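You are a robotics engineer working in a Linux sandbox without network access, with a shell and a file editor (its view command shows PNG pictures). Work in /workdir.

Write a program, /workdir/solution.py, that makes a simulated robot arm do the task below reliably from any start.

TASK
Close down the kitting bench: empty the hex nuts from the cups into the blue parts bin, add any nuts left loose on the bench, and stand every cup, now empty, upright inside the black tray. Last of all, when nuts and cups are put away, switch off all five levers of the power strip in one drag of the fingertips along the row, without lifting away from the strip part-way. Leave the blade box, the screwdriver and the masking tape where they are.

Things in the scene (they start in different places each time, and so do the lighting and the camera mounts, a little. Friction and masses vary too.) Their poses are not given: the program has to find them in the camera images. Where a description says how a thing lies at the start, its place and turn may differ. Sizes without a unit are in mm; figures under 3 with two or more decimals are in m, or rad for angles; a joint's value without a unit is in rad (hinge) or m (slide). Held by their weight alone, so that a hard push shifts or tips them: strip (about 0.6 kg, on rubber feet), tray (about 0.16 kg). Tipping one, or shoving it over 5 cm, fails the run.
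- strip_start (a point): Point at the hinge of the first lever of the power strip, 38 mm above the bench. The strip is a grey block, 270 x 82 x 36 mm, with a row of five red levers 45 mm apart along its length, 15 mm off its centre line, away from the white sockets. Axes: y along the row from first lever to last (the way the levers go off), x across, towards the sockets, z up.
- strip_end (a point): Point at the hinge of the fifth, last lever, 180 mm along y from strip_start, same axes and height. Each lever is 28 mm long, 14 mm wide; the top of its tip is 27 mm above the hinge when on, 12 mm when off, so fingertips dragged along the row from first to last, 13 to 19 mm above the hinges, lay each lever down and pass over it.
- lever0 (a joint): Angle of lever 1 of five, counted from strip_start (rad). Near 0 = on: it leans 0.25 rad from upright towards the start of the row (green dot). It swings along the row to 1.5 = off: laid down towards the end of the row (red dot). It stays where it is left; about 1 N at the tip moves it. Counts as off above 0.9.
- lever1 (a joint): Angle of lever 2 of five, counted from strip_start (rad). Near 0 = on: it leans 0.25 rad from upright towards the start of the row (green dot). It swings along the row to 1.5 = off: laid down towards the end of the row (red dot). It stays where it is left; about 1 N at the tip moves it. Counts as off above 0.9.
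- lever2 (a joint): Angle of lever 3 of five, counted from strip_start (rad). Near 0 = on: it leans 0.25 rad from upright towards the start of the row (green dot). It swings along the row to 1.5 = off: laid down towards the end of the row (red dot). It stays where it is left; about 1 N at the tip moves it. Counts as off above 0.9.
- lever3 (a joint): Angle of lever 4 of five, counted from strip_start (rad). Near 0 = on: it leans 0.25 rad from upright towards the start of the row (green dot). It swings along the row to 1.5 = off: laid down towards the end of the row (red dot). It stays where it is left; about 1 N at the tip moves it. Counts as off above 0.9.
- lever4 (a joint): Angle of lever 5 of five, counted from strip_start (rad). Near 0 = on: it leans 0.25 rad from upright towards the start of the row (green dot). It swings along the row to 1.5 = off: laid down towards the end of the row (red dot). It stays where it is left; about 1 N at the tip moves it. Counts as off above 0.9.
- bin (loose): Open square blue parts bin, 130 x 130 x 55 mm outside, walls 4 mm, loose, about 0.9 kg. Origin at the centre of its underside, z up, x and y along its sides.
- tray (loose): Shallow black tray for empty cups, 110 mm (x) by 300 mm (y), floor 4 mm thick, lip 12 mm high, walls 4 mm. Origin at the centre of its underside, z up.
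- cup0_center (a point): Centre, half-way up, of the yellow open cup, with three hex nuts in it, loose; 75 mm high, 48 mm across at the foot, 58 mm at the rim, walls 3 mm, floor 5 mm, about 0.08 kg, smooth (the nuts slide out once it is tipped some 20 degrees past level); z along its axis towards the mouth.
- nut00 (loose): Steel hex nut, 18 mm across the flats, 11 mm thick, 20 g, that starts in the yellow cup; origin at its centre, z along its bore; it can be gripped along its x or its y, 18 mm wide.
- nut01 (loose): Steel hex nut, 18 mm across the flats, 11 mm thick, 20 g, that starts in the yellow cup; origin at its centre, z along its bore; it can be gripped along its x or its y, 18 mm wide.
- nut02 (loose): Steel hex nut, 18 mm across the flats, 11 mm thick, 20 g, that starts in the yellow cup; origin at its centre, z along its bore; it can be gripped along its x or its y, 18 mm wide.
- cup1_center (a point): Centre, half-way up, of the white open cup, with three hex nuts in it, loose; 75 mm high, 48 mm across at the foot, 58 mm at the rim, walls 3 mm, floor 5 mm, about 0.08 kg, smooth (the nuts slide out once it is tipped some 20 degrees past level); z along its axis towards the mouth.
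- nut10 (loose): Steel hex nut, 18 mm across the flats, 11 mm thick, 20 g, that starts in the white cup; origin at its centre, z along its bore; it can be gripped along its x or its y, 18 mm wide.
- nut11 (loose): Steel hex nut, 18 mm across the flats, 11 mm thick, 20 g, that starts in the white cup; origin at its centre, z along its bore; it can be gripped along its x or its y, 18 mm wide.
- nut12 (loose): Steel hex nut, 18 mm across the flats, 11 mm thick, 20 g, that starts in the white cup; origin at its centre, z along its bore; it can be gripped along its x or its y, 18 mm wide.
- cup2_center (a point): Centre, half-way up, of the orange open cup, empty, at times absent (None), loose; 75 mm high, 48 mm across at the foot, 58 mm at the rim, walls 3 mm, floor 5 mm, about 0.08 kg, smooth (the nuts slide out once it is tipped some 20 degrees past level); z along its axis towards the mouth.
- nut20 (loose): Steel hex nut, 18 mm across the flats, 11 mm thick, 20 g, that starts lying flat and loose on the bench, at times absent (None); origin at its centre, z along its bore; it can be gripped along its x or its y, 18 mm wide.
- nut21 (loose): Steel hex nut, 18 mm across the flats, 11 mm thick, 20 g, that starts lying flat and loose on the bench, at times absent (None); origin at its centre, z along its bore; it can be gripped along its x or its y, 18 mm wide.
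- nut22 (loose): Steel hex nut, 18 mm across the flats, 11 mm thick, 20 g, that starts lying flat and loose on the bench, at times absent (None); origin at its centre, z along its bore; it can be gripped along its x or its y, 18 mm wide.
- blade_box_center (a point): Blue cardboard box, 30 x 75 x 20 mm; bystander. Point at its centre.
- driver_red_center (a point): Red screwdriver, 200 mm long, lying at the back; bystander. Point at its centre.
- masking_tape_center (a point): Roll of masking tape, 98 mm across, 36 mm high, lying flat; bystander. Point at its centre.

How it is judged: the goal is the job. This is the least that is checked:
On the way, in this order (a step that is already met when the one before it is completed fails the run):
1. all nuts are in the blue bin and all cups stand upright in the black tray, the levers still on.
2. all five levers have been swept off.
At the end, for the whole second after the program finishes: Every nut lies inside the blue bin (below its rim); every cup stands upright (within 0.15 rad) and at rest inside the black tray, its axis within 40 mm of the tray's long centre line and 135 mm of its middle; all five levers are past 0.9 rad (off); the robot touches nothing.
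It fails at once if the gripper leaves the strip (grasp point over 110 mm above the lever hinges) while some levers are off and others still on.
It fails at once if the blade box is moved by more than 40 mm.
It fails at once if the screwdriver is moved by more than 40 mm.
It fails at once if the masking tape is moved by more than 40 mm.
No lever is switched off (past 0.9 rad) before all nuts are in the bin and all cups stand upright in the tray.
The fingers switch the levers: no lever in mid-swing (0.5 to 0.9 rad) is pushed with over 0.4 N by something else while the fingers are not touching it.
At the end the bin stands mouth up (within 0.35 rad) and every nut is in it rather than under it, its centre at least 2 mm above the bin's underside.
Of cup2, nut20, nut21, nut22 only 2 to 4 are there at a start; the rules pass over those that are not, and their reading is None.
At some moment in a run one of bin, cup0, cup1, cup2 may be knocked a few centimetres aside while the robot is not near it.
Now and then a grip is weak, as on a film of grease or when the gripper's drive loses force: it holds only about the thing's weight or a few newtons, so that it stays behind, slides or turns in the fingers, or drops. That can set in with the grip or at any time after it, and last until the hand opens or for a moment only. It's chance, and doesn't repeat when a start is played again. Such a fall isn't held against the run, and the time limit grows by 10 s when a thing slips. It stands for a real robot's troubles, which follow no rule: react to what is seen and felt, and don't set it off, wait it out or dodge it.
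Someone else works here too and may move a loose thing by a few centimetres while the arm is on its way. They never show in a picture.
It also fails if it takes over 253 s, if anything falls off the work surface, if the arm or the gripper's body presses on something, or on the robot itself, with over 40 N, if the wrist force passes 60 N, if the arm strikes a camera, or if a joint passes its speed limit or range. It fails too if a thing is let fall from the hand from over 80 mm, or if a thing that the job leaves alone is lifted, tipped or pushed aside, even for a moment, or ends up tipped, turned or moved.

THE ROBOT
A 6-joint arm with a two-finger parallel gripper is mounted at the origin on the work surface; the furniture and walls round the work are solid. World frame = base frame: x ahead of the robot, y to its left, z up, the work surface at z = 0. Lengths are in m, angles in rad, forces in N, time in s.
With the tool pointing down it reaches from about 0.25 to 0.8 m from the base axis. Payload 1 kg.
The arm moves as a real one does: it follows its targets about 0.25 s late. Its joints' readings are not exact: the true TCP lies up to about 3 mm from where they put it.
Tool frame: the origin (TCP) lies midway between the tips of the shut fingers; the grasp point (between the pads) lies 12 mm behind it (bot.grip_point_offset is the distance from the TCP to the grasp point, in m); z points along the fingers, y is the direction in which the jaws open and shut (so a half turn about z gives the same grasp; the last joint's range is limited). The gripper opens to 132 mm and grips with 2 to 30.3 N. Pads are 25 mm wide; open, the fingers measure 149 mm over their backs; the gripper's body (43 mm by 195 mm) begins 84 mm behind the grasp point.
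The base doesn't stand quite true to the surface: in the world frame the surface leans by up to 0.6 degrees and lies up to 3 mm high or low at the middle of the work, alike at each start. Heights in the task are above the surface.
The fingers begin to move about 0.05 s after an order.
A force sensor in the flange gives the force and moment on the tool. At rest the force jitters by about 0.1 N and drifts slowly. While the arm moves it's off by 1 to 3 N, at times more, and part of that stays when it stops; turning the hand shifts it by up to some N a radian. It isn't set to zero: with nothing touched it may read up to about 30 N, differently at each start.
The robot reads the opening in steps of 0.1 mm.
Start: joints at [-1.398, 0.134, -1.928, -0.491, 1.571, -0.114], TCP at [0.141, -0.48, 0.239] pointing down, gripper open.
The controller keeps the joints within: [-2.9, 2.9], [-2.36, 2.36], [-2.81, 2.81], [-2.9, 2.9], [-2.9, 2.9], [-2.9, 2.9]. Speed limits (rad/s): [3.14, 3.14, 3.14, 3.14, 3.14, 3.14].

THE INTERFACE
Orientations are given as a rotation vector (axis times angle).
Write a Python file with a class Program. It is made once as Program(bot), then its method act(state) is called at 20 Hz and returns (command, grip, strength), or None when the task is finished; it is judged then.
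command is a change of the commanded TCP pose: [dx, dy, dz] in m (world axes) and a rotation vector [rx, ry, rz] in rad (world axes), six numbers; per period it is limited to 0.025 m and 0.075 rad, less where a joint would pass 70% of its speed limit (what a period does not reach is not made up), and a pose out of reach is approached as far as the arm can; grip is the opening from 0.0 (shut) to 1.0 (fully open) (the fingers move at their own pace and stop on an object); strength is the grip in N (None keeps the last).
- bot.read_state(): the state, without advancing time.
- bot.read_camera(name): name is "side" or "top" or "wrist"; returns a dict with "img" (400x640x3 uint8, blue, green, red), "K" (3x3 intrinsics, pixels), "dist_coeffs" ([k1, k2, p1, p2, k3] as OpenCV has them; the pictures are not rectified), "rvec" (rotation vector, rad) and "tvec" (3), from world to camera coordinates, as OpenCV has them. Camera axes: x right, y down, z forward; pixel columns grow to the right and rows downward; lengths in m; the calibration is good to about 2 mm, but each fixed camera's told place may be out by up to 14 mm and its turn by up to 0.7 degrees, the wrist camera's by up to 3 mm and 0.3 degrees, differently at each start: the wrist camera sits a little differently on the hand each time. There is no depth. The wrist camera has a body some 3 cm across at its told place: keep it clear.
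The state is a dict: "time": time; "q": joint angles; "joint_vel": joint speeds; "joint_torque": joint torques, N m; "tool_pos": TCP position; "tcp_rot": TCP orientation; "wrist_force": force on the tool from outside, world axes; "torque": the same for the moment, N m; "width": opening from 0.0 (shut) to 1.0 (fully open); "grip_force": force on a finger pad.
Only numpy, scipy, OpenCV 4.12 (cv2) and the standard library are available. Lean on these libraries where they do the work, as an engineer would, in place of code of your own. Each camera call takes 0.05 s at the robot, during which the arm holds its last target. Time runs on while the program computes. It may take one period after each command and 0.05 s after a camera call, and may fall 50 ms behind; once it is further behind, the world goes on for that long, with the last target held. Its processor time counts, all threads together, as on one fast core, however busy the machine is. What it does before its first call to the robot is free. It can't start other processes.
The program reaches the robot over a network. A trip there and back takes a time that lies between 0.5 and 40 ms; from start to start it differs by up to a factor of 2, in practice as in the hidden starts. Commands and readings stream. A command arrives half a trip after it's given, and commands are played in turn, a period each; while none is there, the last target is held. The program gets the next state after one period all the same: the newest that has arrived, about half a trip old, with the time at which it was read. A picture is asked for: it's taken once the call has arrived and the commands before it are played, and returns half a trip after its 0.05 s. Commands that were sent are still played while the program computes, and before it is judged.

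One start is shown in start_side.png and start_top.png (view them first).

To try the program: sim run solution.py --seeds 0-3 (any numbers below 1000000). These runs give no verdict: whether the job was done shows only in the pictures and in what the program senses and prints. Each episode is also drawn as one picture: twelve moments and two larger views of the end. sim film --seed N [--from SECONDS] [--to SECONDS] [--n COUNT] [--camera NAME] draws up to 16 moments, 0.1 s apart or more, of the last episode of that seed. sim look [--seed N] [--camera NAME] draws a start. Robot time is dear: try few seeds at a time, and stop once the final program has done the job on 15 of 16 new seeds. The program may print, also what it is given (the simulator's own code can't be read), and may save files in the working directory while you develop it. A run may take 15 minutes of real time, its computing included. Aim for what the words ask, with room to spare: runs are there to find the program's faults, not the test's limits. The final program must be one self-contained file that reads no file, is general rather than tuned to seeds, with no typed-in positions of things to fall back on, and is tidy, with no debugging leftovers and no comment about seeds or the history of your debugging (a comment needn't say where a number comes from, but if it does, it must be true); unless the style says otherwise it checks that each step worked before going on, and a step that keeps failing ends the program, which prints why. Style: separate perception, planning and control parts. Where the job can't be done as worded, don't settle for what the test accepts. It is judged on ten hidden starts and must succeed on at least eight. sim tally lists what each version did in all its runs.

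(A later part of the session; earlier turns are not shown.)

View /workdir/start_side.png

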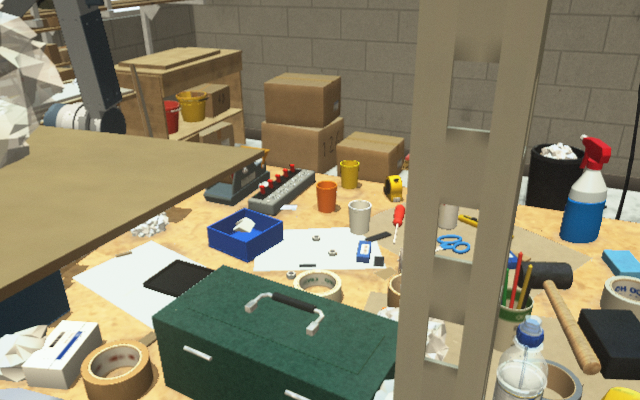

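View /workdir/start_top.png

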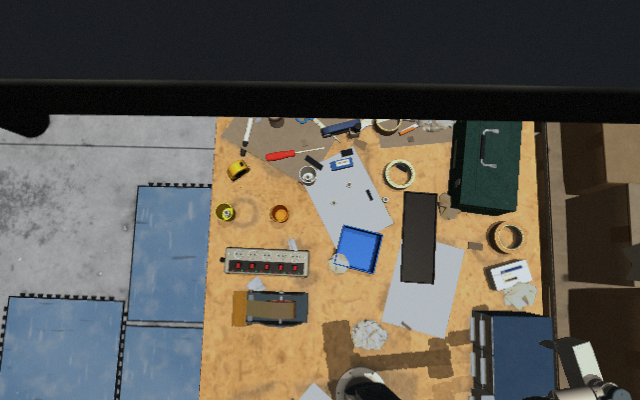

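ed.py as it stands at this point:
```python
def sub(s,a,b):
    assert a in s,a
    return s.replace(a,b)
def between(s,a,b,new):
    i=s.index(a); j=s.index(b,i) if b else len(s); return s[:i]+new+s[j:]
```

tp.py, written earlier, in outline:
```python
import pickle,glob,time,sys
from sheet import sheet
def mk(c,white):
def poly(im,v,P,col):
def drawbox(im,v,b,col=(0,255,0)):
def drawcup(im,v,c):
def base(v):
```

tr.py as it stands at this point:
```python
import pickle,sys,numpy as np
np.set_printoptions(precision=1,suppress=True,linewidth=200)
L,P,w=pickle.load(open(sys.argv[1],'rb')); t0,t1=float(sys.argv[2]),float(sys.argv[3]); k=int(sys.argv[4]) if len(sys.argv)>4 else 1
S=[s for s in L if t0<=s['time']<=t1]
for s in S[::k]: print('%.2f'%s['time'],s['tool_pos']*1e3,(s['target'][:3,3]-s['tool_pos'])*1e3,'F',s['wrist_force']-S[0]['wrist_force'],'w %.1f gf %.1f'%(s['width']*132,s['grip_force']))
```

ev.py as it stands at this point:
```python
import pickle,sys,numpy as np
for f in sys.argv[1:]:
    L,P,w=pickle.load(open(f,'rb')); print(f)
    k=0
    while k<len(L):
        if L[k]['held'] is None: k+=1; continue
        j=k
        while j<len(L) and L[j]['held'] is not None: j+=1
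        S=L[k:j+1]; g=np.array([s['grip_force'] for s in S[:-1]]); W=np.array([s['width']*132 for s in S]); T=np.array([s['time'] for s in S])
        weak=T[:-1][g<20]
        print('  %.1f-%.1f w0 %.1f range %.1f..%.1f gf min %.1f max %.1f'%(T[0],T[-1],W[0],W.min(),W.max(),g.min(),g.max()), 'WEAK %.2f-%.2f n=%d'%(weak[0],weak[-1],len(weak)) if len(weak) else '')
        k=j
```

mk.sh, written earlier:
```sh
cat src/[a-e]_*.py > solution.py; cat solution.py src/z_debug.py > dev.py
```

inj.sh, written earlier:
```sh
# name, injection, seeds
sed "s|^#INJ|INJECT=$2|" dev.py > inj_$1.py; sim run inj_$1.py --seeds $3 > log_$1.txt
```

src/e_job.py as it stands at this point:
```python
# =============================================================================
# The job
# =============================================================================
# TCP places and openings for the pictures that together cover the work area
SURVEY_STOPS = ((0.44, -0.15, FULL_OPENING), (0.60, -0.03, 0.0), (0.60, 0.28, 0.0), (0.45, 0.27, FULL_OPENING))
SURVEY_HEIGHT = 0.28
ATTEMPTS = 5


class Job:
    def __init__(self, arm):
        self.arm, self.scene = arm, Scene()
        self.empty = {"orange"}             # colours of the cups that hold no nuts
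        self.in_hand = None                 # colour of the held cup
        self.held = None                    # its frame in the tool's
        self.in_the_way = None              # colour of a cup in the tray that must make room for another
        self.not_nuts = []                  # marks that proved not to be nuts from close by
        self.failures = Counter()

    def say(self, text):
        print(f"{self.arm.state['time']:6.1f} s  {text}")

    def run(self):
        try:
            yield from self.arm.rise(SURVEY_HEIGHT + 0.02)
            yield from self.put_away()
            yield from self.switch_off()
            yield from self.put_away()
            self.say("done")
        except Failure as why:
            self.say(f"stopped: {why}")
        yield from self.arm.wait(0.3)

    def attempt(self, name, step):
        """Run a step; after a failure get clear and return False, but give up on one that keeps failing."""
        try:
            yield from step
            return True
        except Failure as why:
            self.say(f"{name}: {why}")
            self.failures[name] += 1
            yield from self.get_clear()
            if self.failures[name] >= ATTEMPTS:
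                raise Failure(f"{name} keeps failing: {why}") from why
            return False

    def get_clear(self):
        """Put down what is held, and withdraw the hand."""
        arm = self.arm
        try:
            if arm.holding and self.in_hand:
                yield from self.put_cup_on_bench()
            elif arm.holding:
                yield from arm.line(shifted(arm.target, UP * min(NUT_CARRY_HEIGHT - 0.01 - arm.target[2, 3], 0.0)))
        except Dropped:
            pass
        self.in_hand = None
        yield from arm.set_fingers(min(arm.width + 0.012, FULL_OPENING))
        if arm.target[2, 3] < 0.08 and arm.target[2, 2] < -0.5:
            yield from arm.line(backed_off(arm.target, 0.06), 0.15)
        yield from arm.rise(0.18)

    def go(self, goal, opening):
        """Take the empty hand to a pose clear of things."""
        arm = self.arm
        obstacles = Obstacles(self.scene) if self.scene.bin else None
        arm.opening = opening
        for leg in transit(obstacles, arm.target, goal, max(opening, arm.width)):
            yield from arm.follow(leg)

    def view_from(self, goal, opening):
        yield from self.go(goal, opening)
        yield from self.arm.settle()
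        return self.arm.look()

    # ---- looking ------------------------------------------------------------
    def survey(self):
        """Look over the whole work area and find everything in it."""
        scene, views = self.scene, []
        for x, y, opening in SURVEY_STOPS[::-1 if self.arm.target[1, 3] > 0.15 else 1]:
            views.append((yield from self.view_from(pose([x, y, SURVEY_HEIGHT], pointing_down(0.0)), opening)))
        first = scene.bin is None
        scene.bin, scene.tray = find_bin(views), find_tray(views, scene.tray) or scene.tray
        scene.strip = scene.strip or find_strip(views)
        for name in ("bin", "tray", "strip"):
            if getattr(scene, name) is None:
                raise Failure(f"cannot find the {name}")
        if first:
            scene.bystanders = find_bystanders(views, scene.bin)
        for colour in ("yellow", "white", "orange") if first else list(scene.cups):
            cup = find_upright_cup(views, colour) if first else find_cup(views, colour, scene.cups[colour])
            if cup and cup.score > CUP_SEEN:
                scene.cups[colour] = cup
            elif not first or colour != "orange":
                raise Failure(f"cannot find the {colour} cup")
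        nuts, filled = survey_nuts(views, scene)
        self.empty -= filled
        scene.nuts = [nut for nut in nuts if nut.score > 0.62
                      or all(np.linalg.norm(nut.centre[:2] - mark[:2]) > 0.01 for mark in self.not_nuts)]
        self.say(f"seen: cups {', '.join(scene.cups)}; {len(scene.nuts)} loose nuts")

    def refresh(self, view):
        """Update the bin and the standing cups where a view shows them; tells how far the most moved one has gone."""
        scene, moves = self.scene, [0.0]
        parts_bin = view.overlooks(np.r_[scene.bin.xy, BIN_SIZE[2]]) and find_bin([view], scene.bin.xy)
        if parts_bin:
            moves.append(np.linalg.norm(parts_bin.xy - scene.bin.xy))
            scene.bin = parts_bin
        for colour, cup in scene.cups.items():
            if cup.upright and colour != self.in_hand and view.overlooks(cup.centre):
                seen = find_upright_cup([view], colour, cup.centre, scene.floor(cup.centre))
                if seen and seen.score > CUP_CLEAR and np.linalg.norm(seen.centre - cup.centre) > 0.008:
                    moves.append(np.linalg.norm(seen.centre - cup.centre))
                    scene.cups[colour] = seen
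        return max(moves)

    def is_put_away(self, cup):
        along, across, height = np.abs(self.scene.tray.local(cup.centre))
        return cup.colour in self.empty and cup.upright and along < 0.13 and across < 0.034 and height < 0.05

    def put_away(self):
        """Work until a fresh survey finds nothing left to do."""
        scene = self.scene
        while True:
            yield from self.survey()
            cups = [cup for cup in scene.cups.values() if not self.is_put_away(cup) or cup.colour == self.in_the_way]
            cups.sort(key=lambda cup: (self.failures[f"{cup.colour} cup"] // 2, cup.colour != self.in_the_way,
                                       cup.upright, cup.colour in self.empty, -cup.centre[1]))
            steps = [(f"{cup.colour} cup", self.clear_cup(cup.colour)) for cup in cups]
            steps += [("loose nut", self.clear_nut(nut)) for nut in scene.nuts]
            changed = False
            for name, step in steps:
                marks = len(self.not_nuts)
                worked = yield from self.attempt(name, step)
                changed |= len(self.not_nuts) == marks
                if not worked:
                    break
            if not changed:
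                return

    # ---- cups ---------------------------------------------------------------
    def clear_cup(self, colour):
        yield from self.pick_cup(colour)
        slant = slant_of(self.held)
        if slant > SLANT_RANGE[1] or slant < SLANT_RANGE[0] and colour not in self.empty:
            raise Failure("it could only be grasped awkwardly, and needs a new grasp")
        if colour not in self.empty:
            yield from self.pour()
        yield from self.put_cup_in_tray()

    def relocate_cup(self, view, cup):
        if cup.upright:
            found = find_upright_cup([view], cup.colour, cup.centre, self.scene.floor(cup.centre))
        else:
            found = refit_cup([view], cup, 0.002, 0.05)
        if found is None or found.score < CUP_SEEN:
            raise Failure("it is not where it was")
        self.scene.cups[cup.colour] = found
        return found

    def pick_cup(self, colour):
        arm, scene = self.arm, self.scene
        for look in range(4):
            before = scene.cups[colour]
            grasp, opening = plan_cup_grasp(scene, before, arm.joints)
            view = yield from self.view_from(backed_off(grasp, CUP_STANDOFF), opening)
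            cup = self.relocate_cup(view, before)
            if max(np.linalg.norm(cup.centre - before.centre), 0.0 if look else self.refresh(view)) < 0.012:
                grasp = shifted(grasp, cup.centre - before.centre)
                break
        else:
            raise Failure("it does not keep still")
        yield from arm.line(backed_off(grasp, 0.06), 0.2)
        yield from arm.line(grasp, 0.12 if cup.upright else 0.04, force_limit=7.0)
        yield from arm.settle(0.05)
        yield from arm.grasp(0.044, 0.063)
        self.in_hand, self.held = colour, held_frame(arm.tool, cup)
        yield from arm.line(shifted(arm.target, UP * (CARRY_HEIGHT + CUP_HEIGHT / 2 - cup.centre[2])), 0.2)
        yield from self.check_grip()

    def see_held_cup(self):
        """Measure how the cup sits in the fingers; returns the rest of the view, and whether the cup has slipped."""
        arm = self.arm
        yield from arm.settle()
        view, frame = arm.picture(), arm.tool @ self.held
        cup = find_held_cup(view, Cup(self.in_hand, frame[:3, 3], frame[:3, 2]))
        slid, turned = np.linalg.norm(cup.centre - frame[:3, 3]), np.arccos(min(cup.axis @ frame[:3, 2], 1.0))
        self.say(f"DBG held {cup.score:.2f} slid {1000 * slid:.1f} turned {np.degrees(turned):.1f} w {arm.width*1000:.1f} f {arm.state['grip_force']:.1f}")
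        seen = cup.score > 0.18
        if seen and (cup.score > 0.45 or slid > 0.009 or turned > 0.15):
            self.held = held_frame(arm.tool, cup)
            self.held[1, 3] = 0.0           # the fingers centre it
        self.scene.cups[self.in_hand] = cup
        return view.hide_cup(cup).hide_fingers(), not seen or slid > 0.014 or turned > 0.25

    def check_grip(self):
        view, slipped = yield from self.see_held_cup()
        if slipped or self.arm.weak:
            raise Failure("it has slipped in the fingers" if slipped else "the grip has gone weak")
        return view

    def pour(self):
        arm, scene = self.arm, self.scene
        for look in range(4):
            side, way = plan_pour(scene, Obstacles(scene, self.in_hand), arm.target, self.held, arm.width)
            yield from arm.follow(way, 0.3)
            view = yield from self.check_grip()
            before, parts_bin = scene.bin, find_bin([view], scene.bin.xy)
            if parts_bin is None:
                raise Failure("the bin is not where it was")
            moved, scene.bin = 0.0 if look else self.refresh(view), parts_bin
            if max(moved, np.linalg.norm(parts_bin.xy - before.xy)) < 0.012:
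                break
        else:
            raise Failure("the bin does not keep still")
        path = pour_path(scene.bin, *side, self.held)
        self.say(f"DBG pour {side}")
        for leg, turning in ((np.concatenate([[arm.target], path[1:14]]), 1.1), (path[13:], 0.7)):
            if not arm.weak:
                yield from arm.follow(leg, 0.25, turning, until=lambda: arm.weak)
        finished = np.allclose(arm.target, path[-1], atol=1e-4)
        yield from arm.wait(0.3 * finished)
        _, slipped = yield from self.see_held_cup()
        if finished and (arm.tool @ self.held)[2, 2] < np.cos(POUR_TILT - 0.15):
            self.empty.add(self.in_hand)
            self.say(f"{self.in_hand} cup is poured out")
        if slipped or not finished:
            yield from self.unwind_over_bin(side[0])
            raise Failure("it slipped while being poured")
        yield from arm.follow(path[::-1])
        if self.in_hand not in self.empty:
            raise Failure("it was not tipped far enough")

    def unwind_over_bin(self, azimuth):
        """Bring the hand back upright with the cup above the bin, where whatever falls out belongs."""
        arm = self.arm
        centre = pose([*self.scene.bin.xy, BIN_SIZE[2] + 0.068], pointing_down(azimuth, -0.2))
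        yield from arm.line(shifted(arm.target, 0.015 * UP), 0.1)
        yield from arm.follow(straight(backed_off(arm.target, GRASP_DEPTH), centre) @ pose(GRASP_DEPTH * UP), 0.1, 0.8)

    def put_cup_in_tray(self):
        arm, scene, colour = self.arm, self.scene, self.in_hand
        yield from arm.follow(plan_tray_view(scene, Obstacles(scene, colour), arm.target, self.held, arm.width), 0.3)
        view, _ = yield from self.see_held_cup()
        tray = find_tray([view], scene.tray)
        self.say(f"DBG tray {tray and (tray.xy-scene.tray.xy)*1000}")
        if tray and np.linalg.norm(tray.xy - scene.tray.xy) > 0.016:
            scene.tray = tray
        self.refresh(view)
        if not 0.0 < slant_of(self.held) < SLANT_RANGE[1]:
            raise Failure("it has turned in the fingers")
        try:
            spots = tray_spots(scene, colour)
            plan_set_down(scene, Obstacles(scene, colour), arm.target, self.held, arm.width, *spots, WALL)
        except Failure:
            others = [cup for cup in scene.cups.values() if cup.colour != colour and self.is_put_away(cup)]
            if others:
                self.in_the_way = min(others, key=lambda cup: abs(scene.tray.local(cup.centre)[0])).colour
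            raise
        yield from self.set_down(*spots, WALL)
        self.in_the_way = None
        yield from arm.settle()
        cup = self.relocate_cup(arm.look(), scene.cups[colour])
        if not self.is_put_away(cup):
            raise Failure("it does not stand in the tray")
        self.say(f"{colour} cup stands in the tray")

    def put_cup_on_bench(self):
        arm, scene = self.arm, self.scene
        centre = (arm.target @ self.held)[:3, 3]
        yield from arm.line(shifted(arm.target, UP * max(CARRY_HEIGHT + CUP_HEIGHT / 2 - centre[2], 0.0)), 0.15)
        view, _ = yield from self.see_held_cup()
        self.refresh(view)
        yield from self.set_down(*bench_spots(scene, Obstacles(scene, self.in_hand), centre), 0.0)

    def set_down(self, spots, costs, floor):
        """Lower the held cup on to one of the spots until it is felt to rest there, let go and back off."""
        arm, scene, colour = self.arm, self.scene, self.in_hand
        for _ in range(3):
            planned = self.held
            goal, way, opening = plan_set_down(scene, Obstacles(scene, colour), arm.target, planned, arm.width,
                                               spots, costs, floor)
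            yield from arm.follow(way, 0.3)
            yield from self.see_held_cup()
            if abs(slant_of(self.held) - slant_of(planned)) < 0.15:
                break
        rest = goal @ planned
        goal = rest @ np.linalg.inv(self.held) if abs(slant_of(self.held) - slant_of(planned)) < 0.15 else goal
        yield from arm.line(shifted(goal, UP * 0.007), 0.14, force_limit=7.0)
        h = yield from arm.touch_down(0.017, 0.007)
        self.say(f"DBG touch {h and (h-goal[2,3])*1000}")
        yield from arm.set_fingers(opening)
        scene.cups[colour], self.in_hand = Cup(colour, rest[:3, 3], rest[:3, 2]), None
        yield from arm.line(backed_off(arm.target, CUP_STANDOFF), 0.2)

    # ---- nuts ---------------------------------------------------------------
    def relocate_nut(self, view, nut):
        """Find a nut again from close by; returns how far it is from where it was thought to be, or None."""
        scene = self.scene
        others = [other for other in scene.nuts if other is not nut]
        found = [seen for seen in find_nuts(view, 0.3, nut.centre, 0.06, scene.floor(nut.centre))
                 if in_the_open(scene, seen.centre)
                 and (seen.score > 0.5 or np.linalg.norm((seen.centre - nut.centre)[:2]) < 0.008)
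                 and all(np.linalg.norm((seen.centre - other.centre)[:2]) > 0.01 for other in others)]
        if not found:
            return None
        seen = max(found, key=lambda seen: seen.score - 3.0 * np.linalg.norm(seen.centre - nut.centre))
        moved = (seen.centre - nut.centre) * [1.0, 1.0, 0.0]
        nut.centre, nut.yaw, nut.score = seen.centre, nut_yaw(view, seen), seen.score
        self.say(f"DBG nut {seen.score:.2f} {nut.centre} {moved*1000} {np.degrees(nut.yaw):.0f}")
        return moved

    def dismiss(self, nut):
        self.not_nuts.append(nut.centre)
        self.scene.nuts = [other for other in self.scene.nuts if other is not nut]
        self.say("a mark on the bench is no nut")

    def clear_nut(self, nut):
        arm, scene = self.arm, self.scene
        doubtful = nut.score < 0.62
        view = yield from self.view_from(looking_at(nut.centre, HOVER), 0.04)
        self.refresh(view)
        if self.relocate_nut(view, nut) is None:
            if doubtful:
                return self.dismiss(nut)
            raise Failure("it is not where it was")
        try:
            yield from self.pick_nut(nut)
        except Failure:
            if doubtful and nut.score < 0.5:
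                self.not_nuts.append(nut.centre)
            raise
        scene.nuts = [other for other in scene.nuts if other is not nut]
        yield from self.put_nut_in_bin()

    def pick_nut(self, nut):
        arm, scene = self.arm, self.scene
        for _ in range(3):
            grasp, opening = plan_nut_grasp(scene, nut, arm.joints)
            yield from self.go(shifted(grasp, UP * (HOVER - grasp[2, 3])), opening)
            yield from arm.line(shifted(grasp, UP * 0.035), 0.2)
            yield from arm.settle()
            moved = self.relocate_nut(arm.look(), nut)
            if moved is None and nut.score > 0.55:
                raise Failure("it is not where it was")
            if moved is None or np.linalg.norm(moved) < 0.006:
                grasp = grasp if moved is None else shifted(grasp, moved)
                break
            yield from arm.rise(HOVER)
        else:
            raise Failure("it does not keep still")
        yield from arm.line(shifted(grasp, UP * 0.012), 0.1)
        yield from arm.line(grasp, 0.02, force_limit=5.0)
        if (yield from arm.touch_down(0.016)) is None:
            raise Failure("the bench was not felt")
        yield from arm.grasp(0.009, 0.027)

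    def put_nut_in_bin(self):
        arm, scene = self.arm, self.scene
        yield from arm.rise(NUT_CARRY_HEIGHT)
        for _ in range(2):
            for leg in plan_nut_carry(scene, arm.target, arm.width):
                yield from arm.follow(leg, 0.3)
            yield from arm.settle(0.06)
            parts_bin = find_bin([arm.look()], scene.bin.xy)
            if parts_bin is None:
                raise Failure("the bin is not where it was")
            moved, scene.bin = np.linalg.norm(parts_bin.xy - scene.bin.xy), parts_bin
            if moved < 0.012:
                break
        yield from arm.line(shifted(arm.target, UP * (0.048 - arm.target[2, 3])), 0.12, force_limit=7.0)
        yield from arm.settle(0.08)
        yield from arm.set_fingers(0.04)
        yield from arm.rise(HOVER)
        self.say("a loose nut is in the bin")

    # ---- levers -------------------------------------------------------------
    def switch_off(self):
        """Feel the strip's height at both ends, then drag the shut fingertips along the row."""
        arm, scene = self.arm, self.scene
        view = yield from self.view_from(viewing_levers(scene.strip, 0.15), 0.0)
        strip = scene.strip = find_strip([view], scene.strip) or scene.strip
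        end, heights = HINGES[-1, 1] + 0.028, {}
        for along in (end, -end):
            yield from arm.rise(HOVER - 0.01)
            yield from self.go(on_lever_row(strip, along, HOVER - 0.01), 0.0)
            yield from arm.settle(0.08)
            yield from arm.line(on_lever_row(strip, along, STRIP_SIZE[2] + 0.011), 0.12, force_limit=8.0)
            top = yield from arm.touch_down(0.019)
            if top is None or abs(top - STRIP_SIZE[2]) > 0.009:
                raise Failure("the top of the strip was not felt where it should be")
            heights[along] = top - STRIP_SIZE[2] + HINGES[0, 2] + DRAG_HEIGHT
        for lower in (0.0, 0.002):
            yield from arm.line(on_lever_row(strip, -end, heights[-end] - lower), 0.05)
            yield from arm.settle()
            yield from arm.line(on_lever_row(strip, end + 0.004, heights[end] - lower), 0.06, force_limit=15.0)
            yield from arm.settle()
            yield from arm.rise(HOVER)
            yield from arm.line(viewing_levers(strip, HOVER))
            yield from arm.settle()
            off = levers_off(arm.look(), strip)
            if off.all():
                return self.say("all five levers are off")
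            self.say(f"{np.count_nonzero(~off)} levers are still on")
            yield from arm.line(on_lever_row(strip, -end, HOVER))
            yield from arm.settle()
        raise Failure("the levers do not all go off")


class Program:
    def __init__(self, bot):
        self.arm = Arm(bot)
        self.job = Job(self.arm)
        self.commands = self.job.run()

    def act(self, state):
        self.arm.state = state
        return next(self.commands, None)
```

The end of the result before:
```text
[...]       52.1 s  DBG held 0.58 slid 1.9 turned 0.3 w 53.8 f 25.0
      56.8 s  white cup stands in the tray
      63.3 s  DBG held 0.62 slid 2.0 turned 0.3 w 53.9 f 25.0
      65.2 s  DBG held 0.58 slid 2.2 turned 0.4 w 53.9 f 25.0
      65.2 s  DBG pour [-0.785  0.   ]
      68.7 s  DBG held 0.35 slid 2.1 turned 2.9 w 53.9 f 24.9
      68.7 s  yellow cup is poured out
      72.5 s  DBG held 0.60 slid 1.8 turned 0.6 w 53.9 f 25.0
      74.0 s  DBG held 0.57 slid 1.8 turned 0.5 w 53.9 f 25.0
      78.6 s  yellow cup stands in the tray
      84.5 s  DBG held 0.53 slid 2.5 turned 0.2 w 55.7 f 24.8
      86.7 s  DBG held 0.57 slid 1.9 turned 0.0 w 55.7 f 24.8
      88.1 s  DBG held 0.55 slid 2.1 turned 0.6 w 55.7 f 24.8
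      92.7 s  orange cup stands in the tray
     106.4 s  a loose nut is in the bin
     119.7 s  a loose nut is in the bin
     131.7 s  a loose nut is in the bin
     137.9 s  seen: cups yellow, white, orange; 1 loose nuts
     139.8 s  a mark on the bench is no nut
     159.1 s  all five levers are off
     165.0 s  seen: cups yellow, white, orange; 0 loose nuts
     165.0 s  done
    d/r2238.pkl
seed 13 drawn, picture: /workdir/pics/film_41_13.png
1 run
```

```bash
cd /workdir; python3 - <<'E'
from ed import *
s=open('src/e_job.py').read()
s=sub(s,"arm.grasp(0.044, 0.063)","arm.grasp(0.04, 0.063)")
open('src/e_job.py','w').write(s)
E
sh mk.sh
sh inj.sh a "('drop',lambda j,a:j.in_hand and (a.tool@j.held)[2,2]<0.1,0.5)" 16,17 &
sh inj.sh b "('drop',lambda j,a:j.in_hand and (a.tool@j.held)[2,2]<-0.4,0.5)" 18,19; wait
grep -v "DBG" log_a.txt log_b.txt -h
```

```text
seed 16: ran (182.26 s, 5.16 s of it while the program computed)
  peaks (forces smoothed over 0.04 s; joint_speed as a share of its limit): {'wrist_N': 12.1, 'joint_speed': 0.53}; upsets: ['bin was moved 20 mm at 15.7 s']
  printed:
       7.1 s  seen: cups yellow, white, orange; 3 loose nuts
    INJECT drop 20.175
      20.6 s  white cup: it dropped from the fingers
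      28.4 s  seen: cups yellow, white, orange; 3 loose nuts
      37.6 s  white cup: it has slipped in the fingers
      52.5 s  seen: cups yellow, white, orange; 3 loose nuts
      64.1 s  yellow cup is poured out
      73.9 s  yellow cup stands in the tray
      88.6 s  orange cup stands in the tray
     100.2 s  white cup is poured out
     109.8 s  white cup stands in the tray
     123.8 s  a loose nut is in the bin
     136.5 s  a loose nut is in the bin
     148.5 s  a loose nut is in the bin
     154.6 s  seen: cups yellow, white, orange; 0 loose nuts
     174.3 s  all five levers are off
     180.2 s  seen: cups yellow, white, orange; 0 loose nuts
     180.2 s  done
    d/r2301.pkl
seed 17: ran (142.95 s, 2.58 s of it while the program computed)
  peaks (forces smoothed over 0.04 s; joint_speed as a share of its limit): {'wrist_N': 10.93, 'joint_speed': 0.5}; upsets: ['cup1 knocked at 41.1 s']
  printed:
       7.2 s  seen: cups yellow, white, orange; 2 loose nuts
    INJECT drop 18.4333
      18.8 s  white cup: it dropped from the fingers
      26.6 s  seen: cups yellow, white, orange; 2 loose nuts
      38.1 s  yellow cup is poured out
      47.5 s  yellow cup stands in the tray
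      60.0 s  white cup is poured out
      69.2 s  white cup stands in the tray
      83.7 s  orange cup stands in the tray
      97.2 s  a loose nut is in the bin
     109.0 s  a loose nut is in the bin
     115.0 s  seen: cups yellow, white, orange; 0 loose nuts
     135.0 s  all five levers are off
     140.9 s  seen: cups yellow, white, orange; 0 loose nuts
     140.9 s  done
    d/r2300.pkl
seed 16 drawn, picture: /workdir/pics/film_45_16.png
seed 17 drawn, picture: /workdir/pics/film_45_17.png
2 run
seed 18: ran (104.01 s, 10.85 s of it while the program computed)
  peaks (forces smoothed over 0.04 s; joint_speed as a share of its limit): {'wrist_N': 27.35, 'joint_speed': 0.51}; upsets: ['cup0 knocked at 7.2 s', 'bin was moved 35 mm at 16.8 s']
  printed:
       7.0 s  seen: cups yellow, white, orange; 2 loose nuts
    INJECT drop 21.0917
      21.4 s  yellow cup: it dropped from the fingers
      29.6 s  seen: cups yellow, white, orange; 2 loose nuts
      29.6 s  yellow cup: no room to grasp it
      36.8 s  seen: cups yellow, white, orange; 3 loose nuts
      50.4 s  white cup is poured out
      62.6 s  white cup stands in the tray
      78.0 s  orange cup stands in the tray
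      83.2 s  yellow cup: the hand met something
      92.6 s  seen: cups yellow, white, orange; 2 loose nuts
      92.6 s  yellow cup: no room to grasp it
      99.8 s  seen: cups yellow, white, orange; 3 loose nuts
      99.8 s  yellow cup: no room to grasp it
     102.4 s  stopped: yellow cup keeps failing: no room to grasp it
    d/r2297.pkl
seed 19: ran (61.77 s, 2.85 s of it while the program computed)
  peaks (forces smoothed over 0.04 s; joint_speed as a share of its limit): {'wrist_N': 18.2, 'joint_speed': 0.51}; upsets: ['cup1 knocked at 15.5 s']
  printed:
       7.1 s  seen: cups yellow, white; 2 loose nuts
    INJECT drop 19.1083
      19.5 s  yellow cup: it dropped from the fingers
      27.2 s  seen: cups yellow, white; 2 loose nuts
      37.1 s  yellow cup: it has slipped in the fingers
      44.4 s  seen: cups yellow, white; 2 loose nuts
      53.0 s  white cup: it dropped from the fingers
      60.1 s  stopped: cannot find the bin
    d/r2298.pkl
seed 18 drawn, picture: /workdir/pics/film_44_18.png
seed 19 drawn, picture: /workdir/pics/film_44_19.png
2 run
```

```bash
cd /workdir; cat > show2.py <<'E'
from tp import *
def frames(f,t0,t1,sel=None):
    L,P,w=pickle.load(open(f,'rb')); T=np.array([s['time'] for s in L]); ims=[]
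    for k,c in enumerate(P):
        t=c['st']['time']
        if t0<=t<=t1:
            v=mk(c,w); im=np.clip(v.image*220,0,255).astype('u1')
            nxt=[p['st']['time'] for p in P[k+1:k+4]]
            tt=t+.01
            if abs(c['st']['tool_pos'][2]-.28)<.005: tt=max([t]+[p['st']['time'] for p in P[k+1:k+4] if abs(p['st']['tool_pos'][2]-.28)<.005 and p['st']['time']-t<5])+.01
            s=L[min(np.searchsorted(T,tt)+(not np.any(T==t)),len(L)-1)]
            s=L[min(np.searchsorted(T,tt),len(L)-1)]
            for n,(ce,ax,sc) in s['cups'].items(): drawcup(im,v,Cup(n,ce,ax))
            cv2.putText(im,'%d t=%.1f '%(k,t)+' '.join('%s%.2f'%(n[0],x[2]) for n,x in s['cups'].items()),(10,390),0,.7,(0,255,255),2); ims.append(im)
    return ims
if __name__=='__main__':
    ims=[]
    for a in sys.argv[1:]:
        f,t0,t1=a.split(':'); ims+=frames('d/r%s.pkl'%f,float(t0),float(t1))
    sheet(ims[:16],'s0.png',3 if len(ims)<=12 else 4); print(len(ims))
E
python3 show2.py 2301:22:25 2301:30:39 2300:21:24 2297:23:27 2297:79:84 2297:86:89; cp s0.png s1.png; python3 show2.py 2298:22:61
```

View /workdir/s1.png

View /workdir/s0.png

```text
10
17
```

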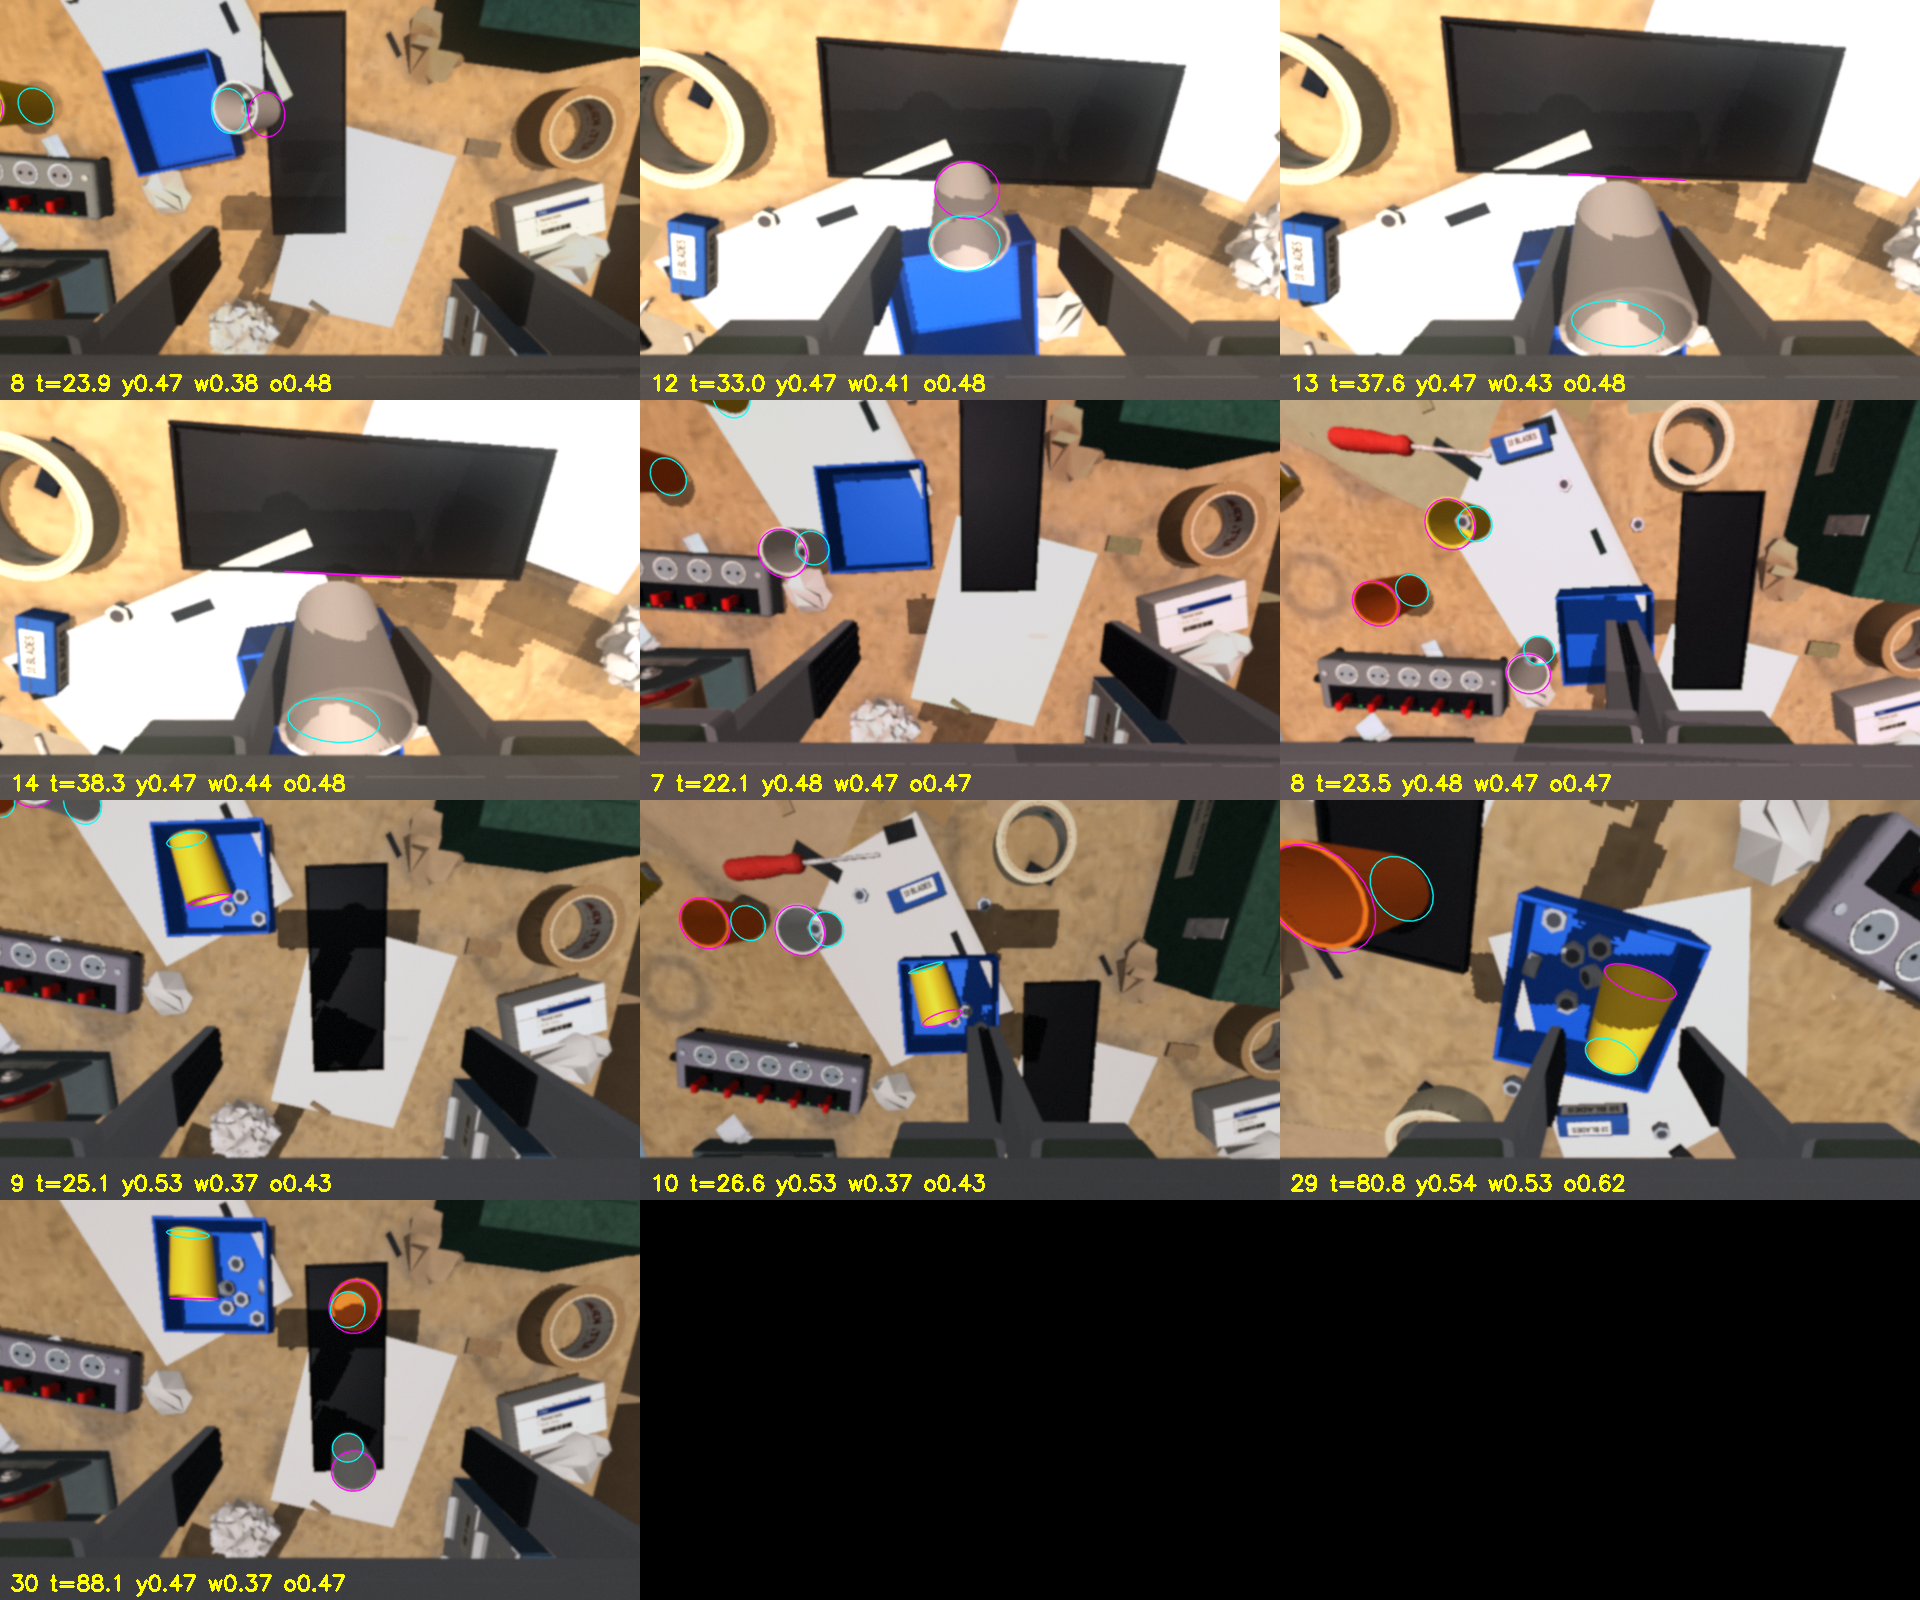

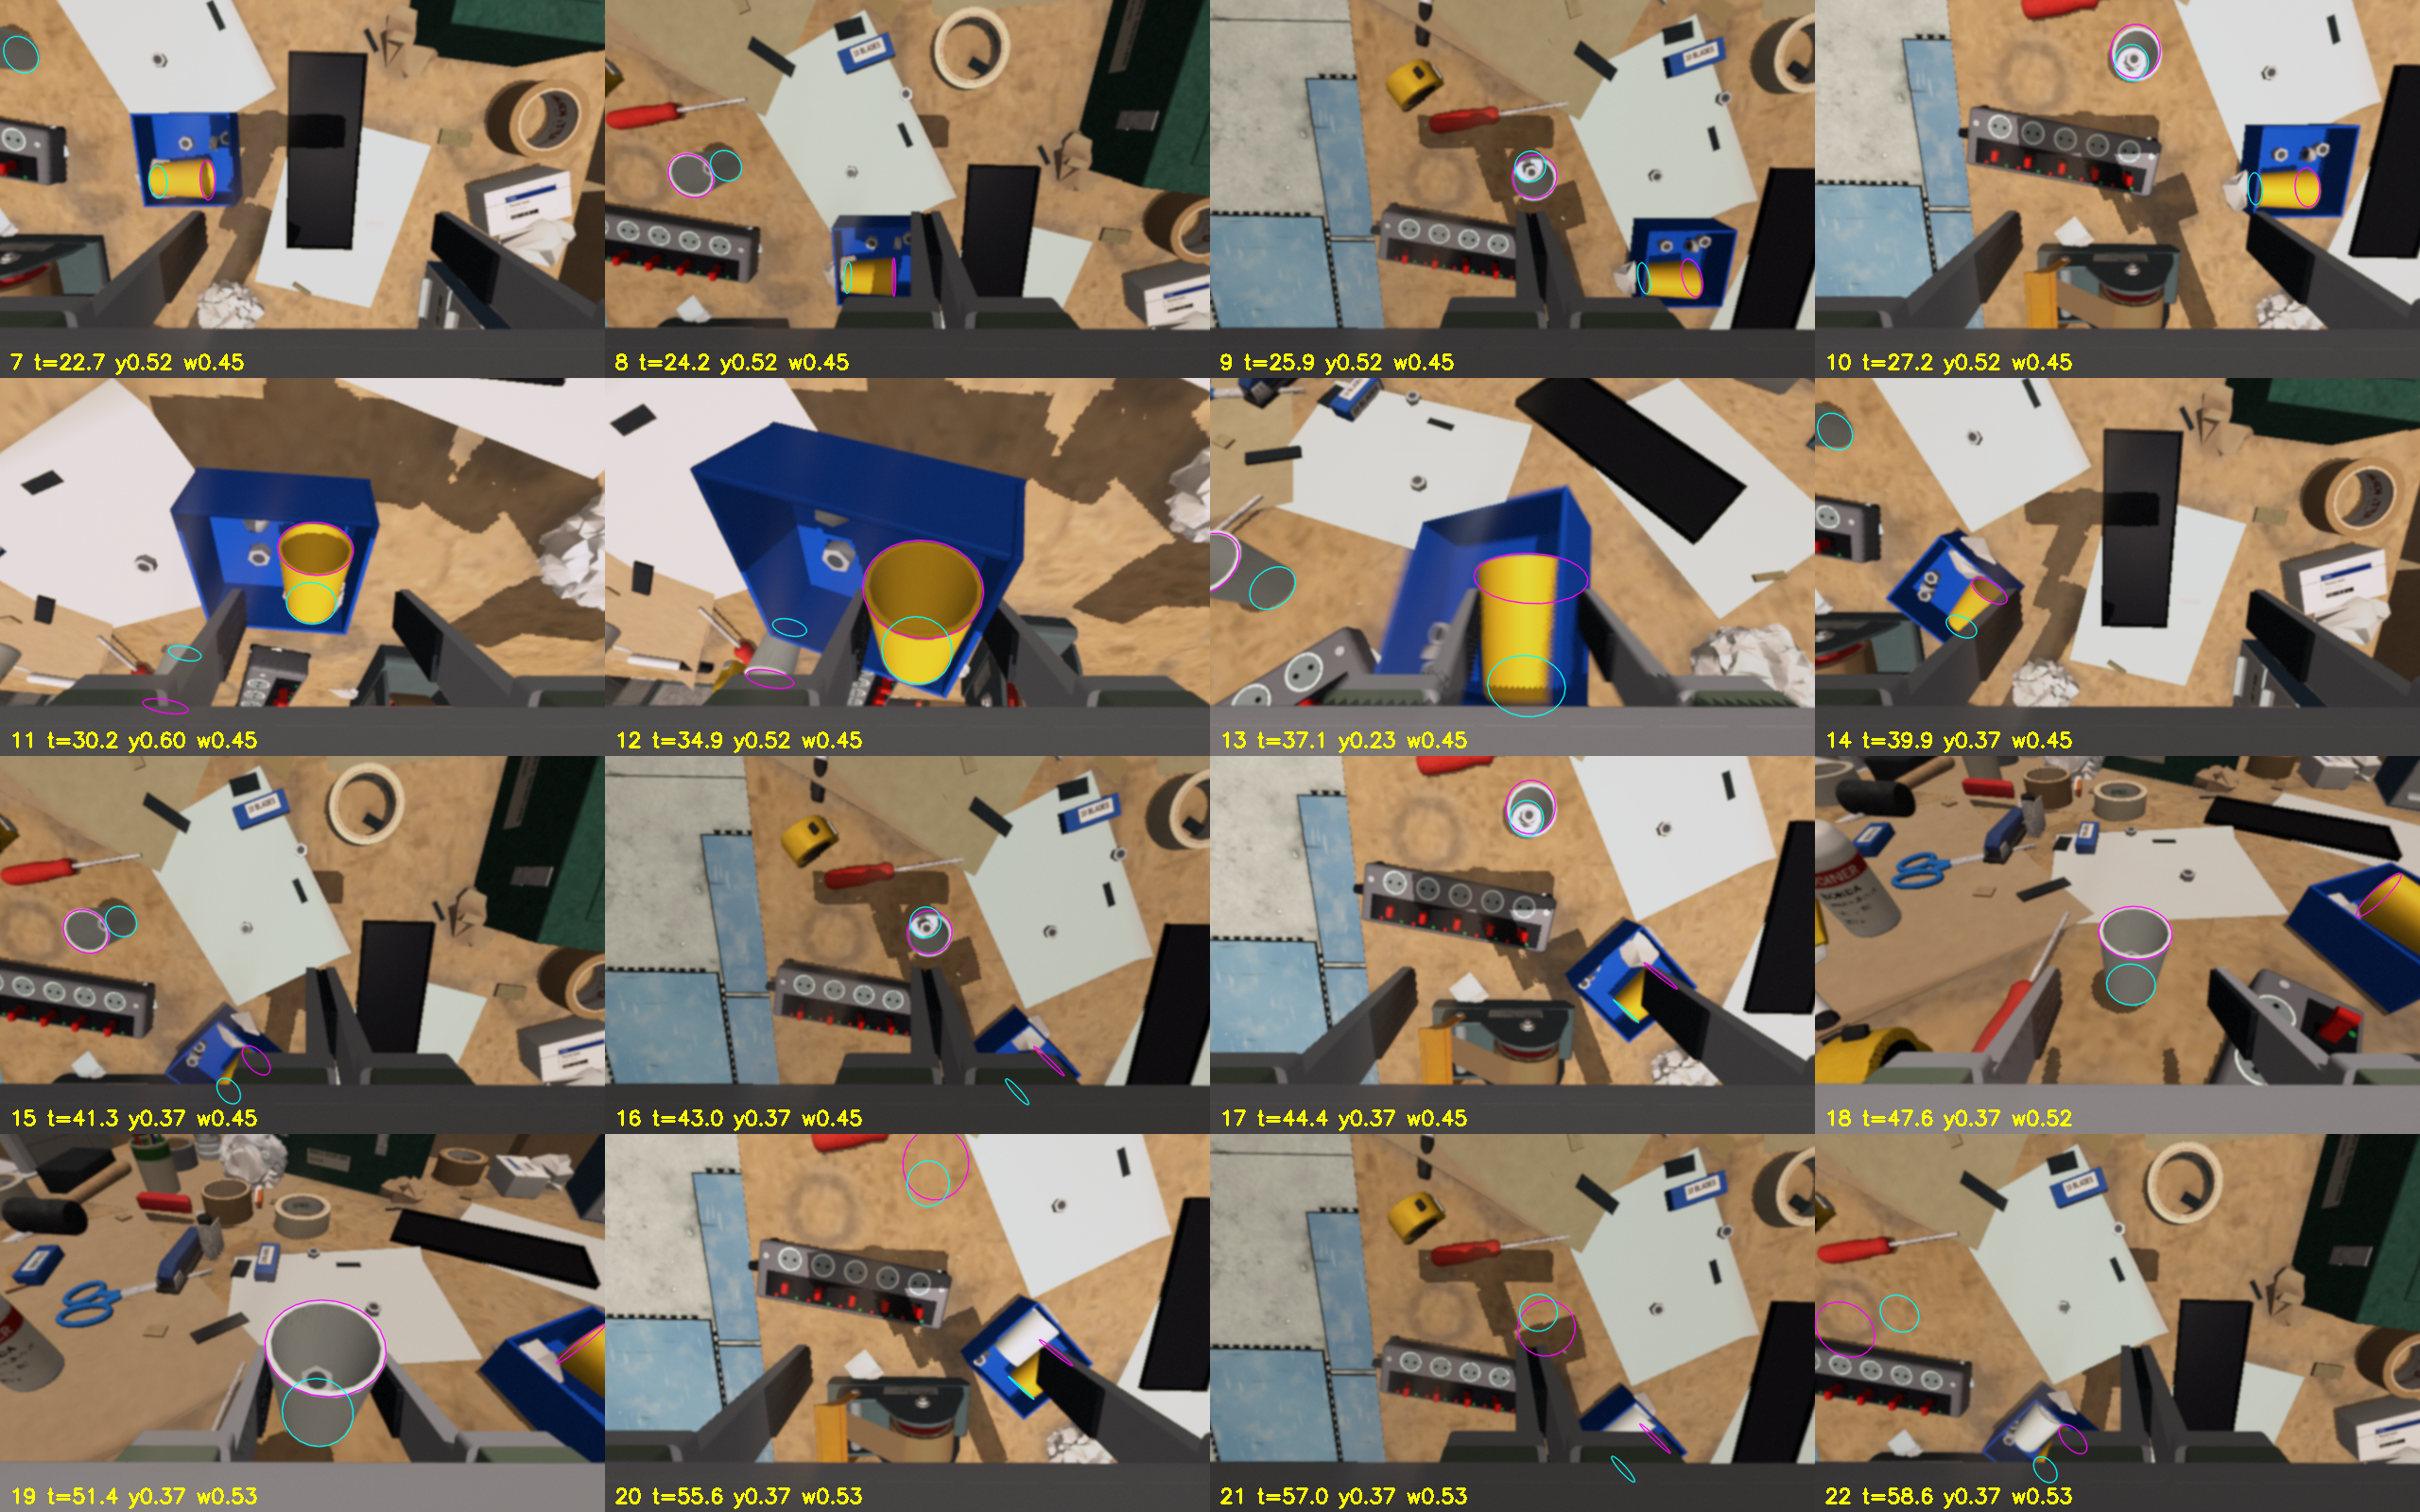

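```bash
cd /workdir; python3 tr.py d/r2298.pkl 51.4 53.2 2; python3 ev.py d/r2[1-3]*.pkl | grep "WEAK\|pkl"; grep -h "held" log_a.txt log_b.txt | awk '$7>6 || $9>6'
```

```text
51.42 [588.1 247.5 128.5] [0.4 0.9 2.3] F [0. 0. 0.] w 54.5 gf 24.8
51.59 [588.4 247.8 130.1] [-4.4 -0.3  0.7] F [-0.2  0.1 -0. ] w 54.5 gf 24.8
51.69 [588.5 247.9 130.6] [-18.9  -3.5   0.4] F [-0.3  0.  -0.7] w 54.5 gf 24.8
51.79 [588.4 248.1 132.5] [-43.2  -8.8  -1.2] F [ 0.4  0.2 -1.1] w 54.5 gf 24.8
51.89 [582.7 245.4 133.1] [-66.  -12.   -1.4] F [ 0.7  0.5 -0.9] w 54.5 gf 24.8
51.99 [568.5 241.4 132.7] [-80.7 -14.1  -0.6] F [ 1.2  1.2 -0.4] w 54.5 gf 24.8
52.09 [547.1 237.1 132.8] [-88.1 -15.8  -0.4] F [-1.3  0.2 -0.2] w 54.5 gf 24.8
52.19 [521.5 232.2 133.2] [-91.3 -16.8  -0.5] F [-0.2  0.1 -0.3] w 54.5 gf 24.8
52.29 [494.  226.8 133.7] [-92.7 -17.4  -0.6] F [0.9 1.  1.9] w 54.5 gf 24.8
52.39 [465.7 221.2 134.1] [-93.2 -17.7  -0.7] F [-0.   2.5  0.5] w 54.5 gf 24.8
52.49 [437.  215.6 134.6] [-93.3 -17.9  -0.8] F [-0.6  2.4 -0.1] w 54.5 gf 24.8
52.59 [408.1 209.8 135. ] [-93.  -18.   -0.9] F [1.2 0.8 0.5] w 54.5 gf 24.8
52.69 [379.1 204.1 135.5] [-88.4 -17.3  -1.1] F [1.  0.7 0.3] w 54.5 gf 24.8
52.79 [350.3 198.4 136. ] [-74.  -14.5  -1.4] F [ 0.7 -0.4  0.2] w 54.5 gf 24.8
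52.89 [327.5 194.6 141.2] [-55.7 -11.6  -6.6] F [17.5  6.2  4.5] w 53.9 gf 24.7
52.99 [302.9 189.8 138.7] [-31.3  -6.8  -4.1] F [-2.4  3.4 -0.9] w 37.6 gf 0.6
53.09 [289.  186.9 139.4] [-17.4  -4.   -4.7] F [-1.6  0.7  1.3] w 22.4 gf 0.0
53.19 [279.6 184.  137.1] [-8.  -1.  -2.5] F [-0.3  0.2  1.8] w 40.9 gf 0.0
d/r2175.pkl
d/r2176.pkl
d/r2216.pkl
  12.4-28.7 w0 54.2 range 54.1..54.7 gf min 1.9 max 24.9 WEAK 16.77-28.67 n=231
d/r2238.pkl
  12.5-27.5 w0 55.9 range 45.2..57.0 gf min 1.8 max 24.9 WEAK 19.12-19.89 n=15
  115.1-118.8 w0 18.1 range 18.0..18.4 gf min 1.7 max 25.0 WEAK 117.00-117.10 n=3
d/r2297.pkl
  14.1-21.4 w0 54.1 range 38.8..58.2 gf min 0.0 max 24.8 WEAK 21.19-21.39 n=5
d/r2298.pkl
  13.1-19.5 w0 54.3 range 39.2..58.6 gf min 0.0 max 24.9 WEAK 19.21-19.41 n=5
  50.2-53.0 w0 54.5 range 37.6..54.5 gf min 19.7 max 25.1 WEAK 52.94-52.94 n=1
d/r2300.pkl
  13.2-18.8 w0 55.7 range 28.9..59.9 gf min 0.0 max 24.9 WEAK 18.53-18.78 n=6
d/r2301.pkl
  13.7-20.6 w0 55.5 range 28.6..59.7 gf min 0.0 max 25.0 WEAK 20.27-20.52 n=6
      37.6 s  DBG held 0.43 slid 9.8 turned 64.2 w 54.5 f 25.0
      39.8 s  DBG held 0.41 slid 6.2 turned 123.9 w 54.5 f 25.0
      37.1 s  DBG held 0.23 slid 7.4 turned 26.0 w 57.4 f 21.8
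```

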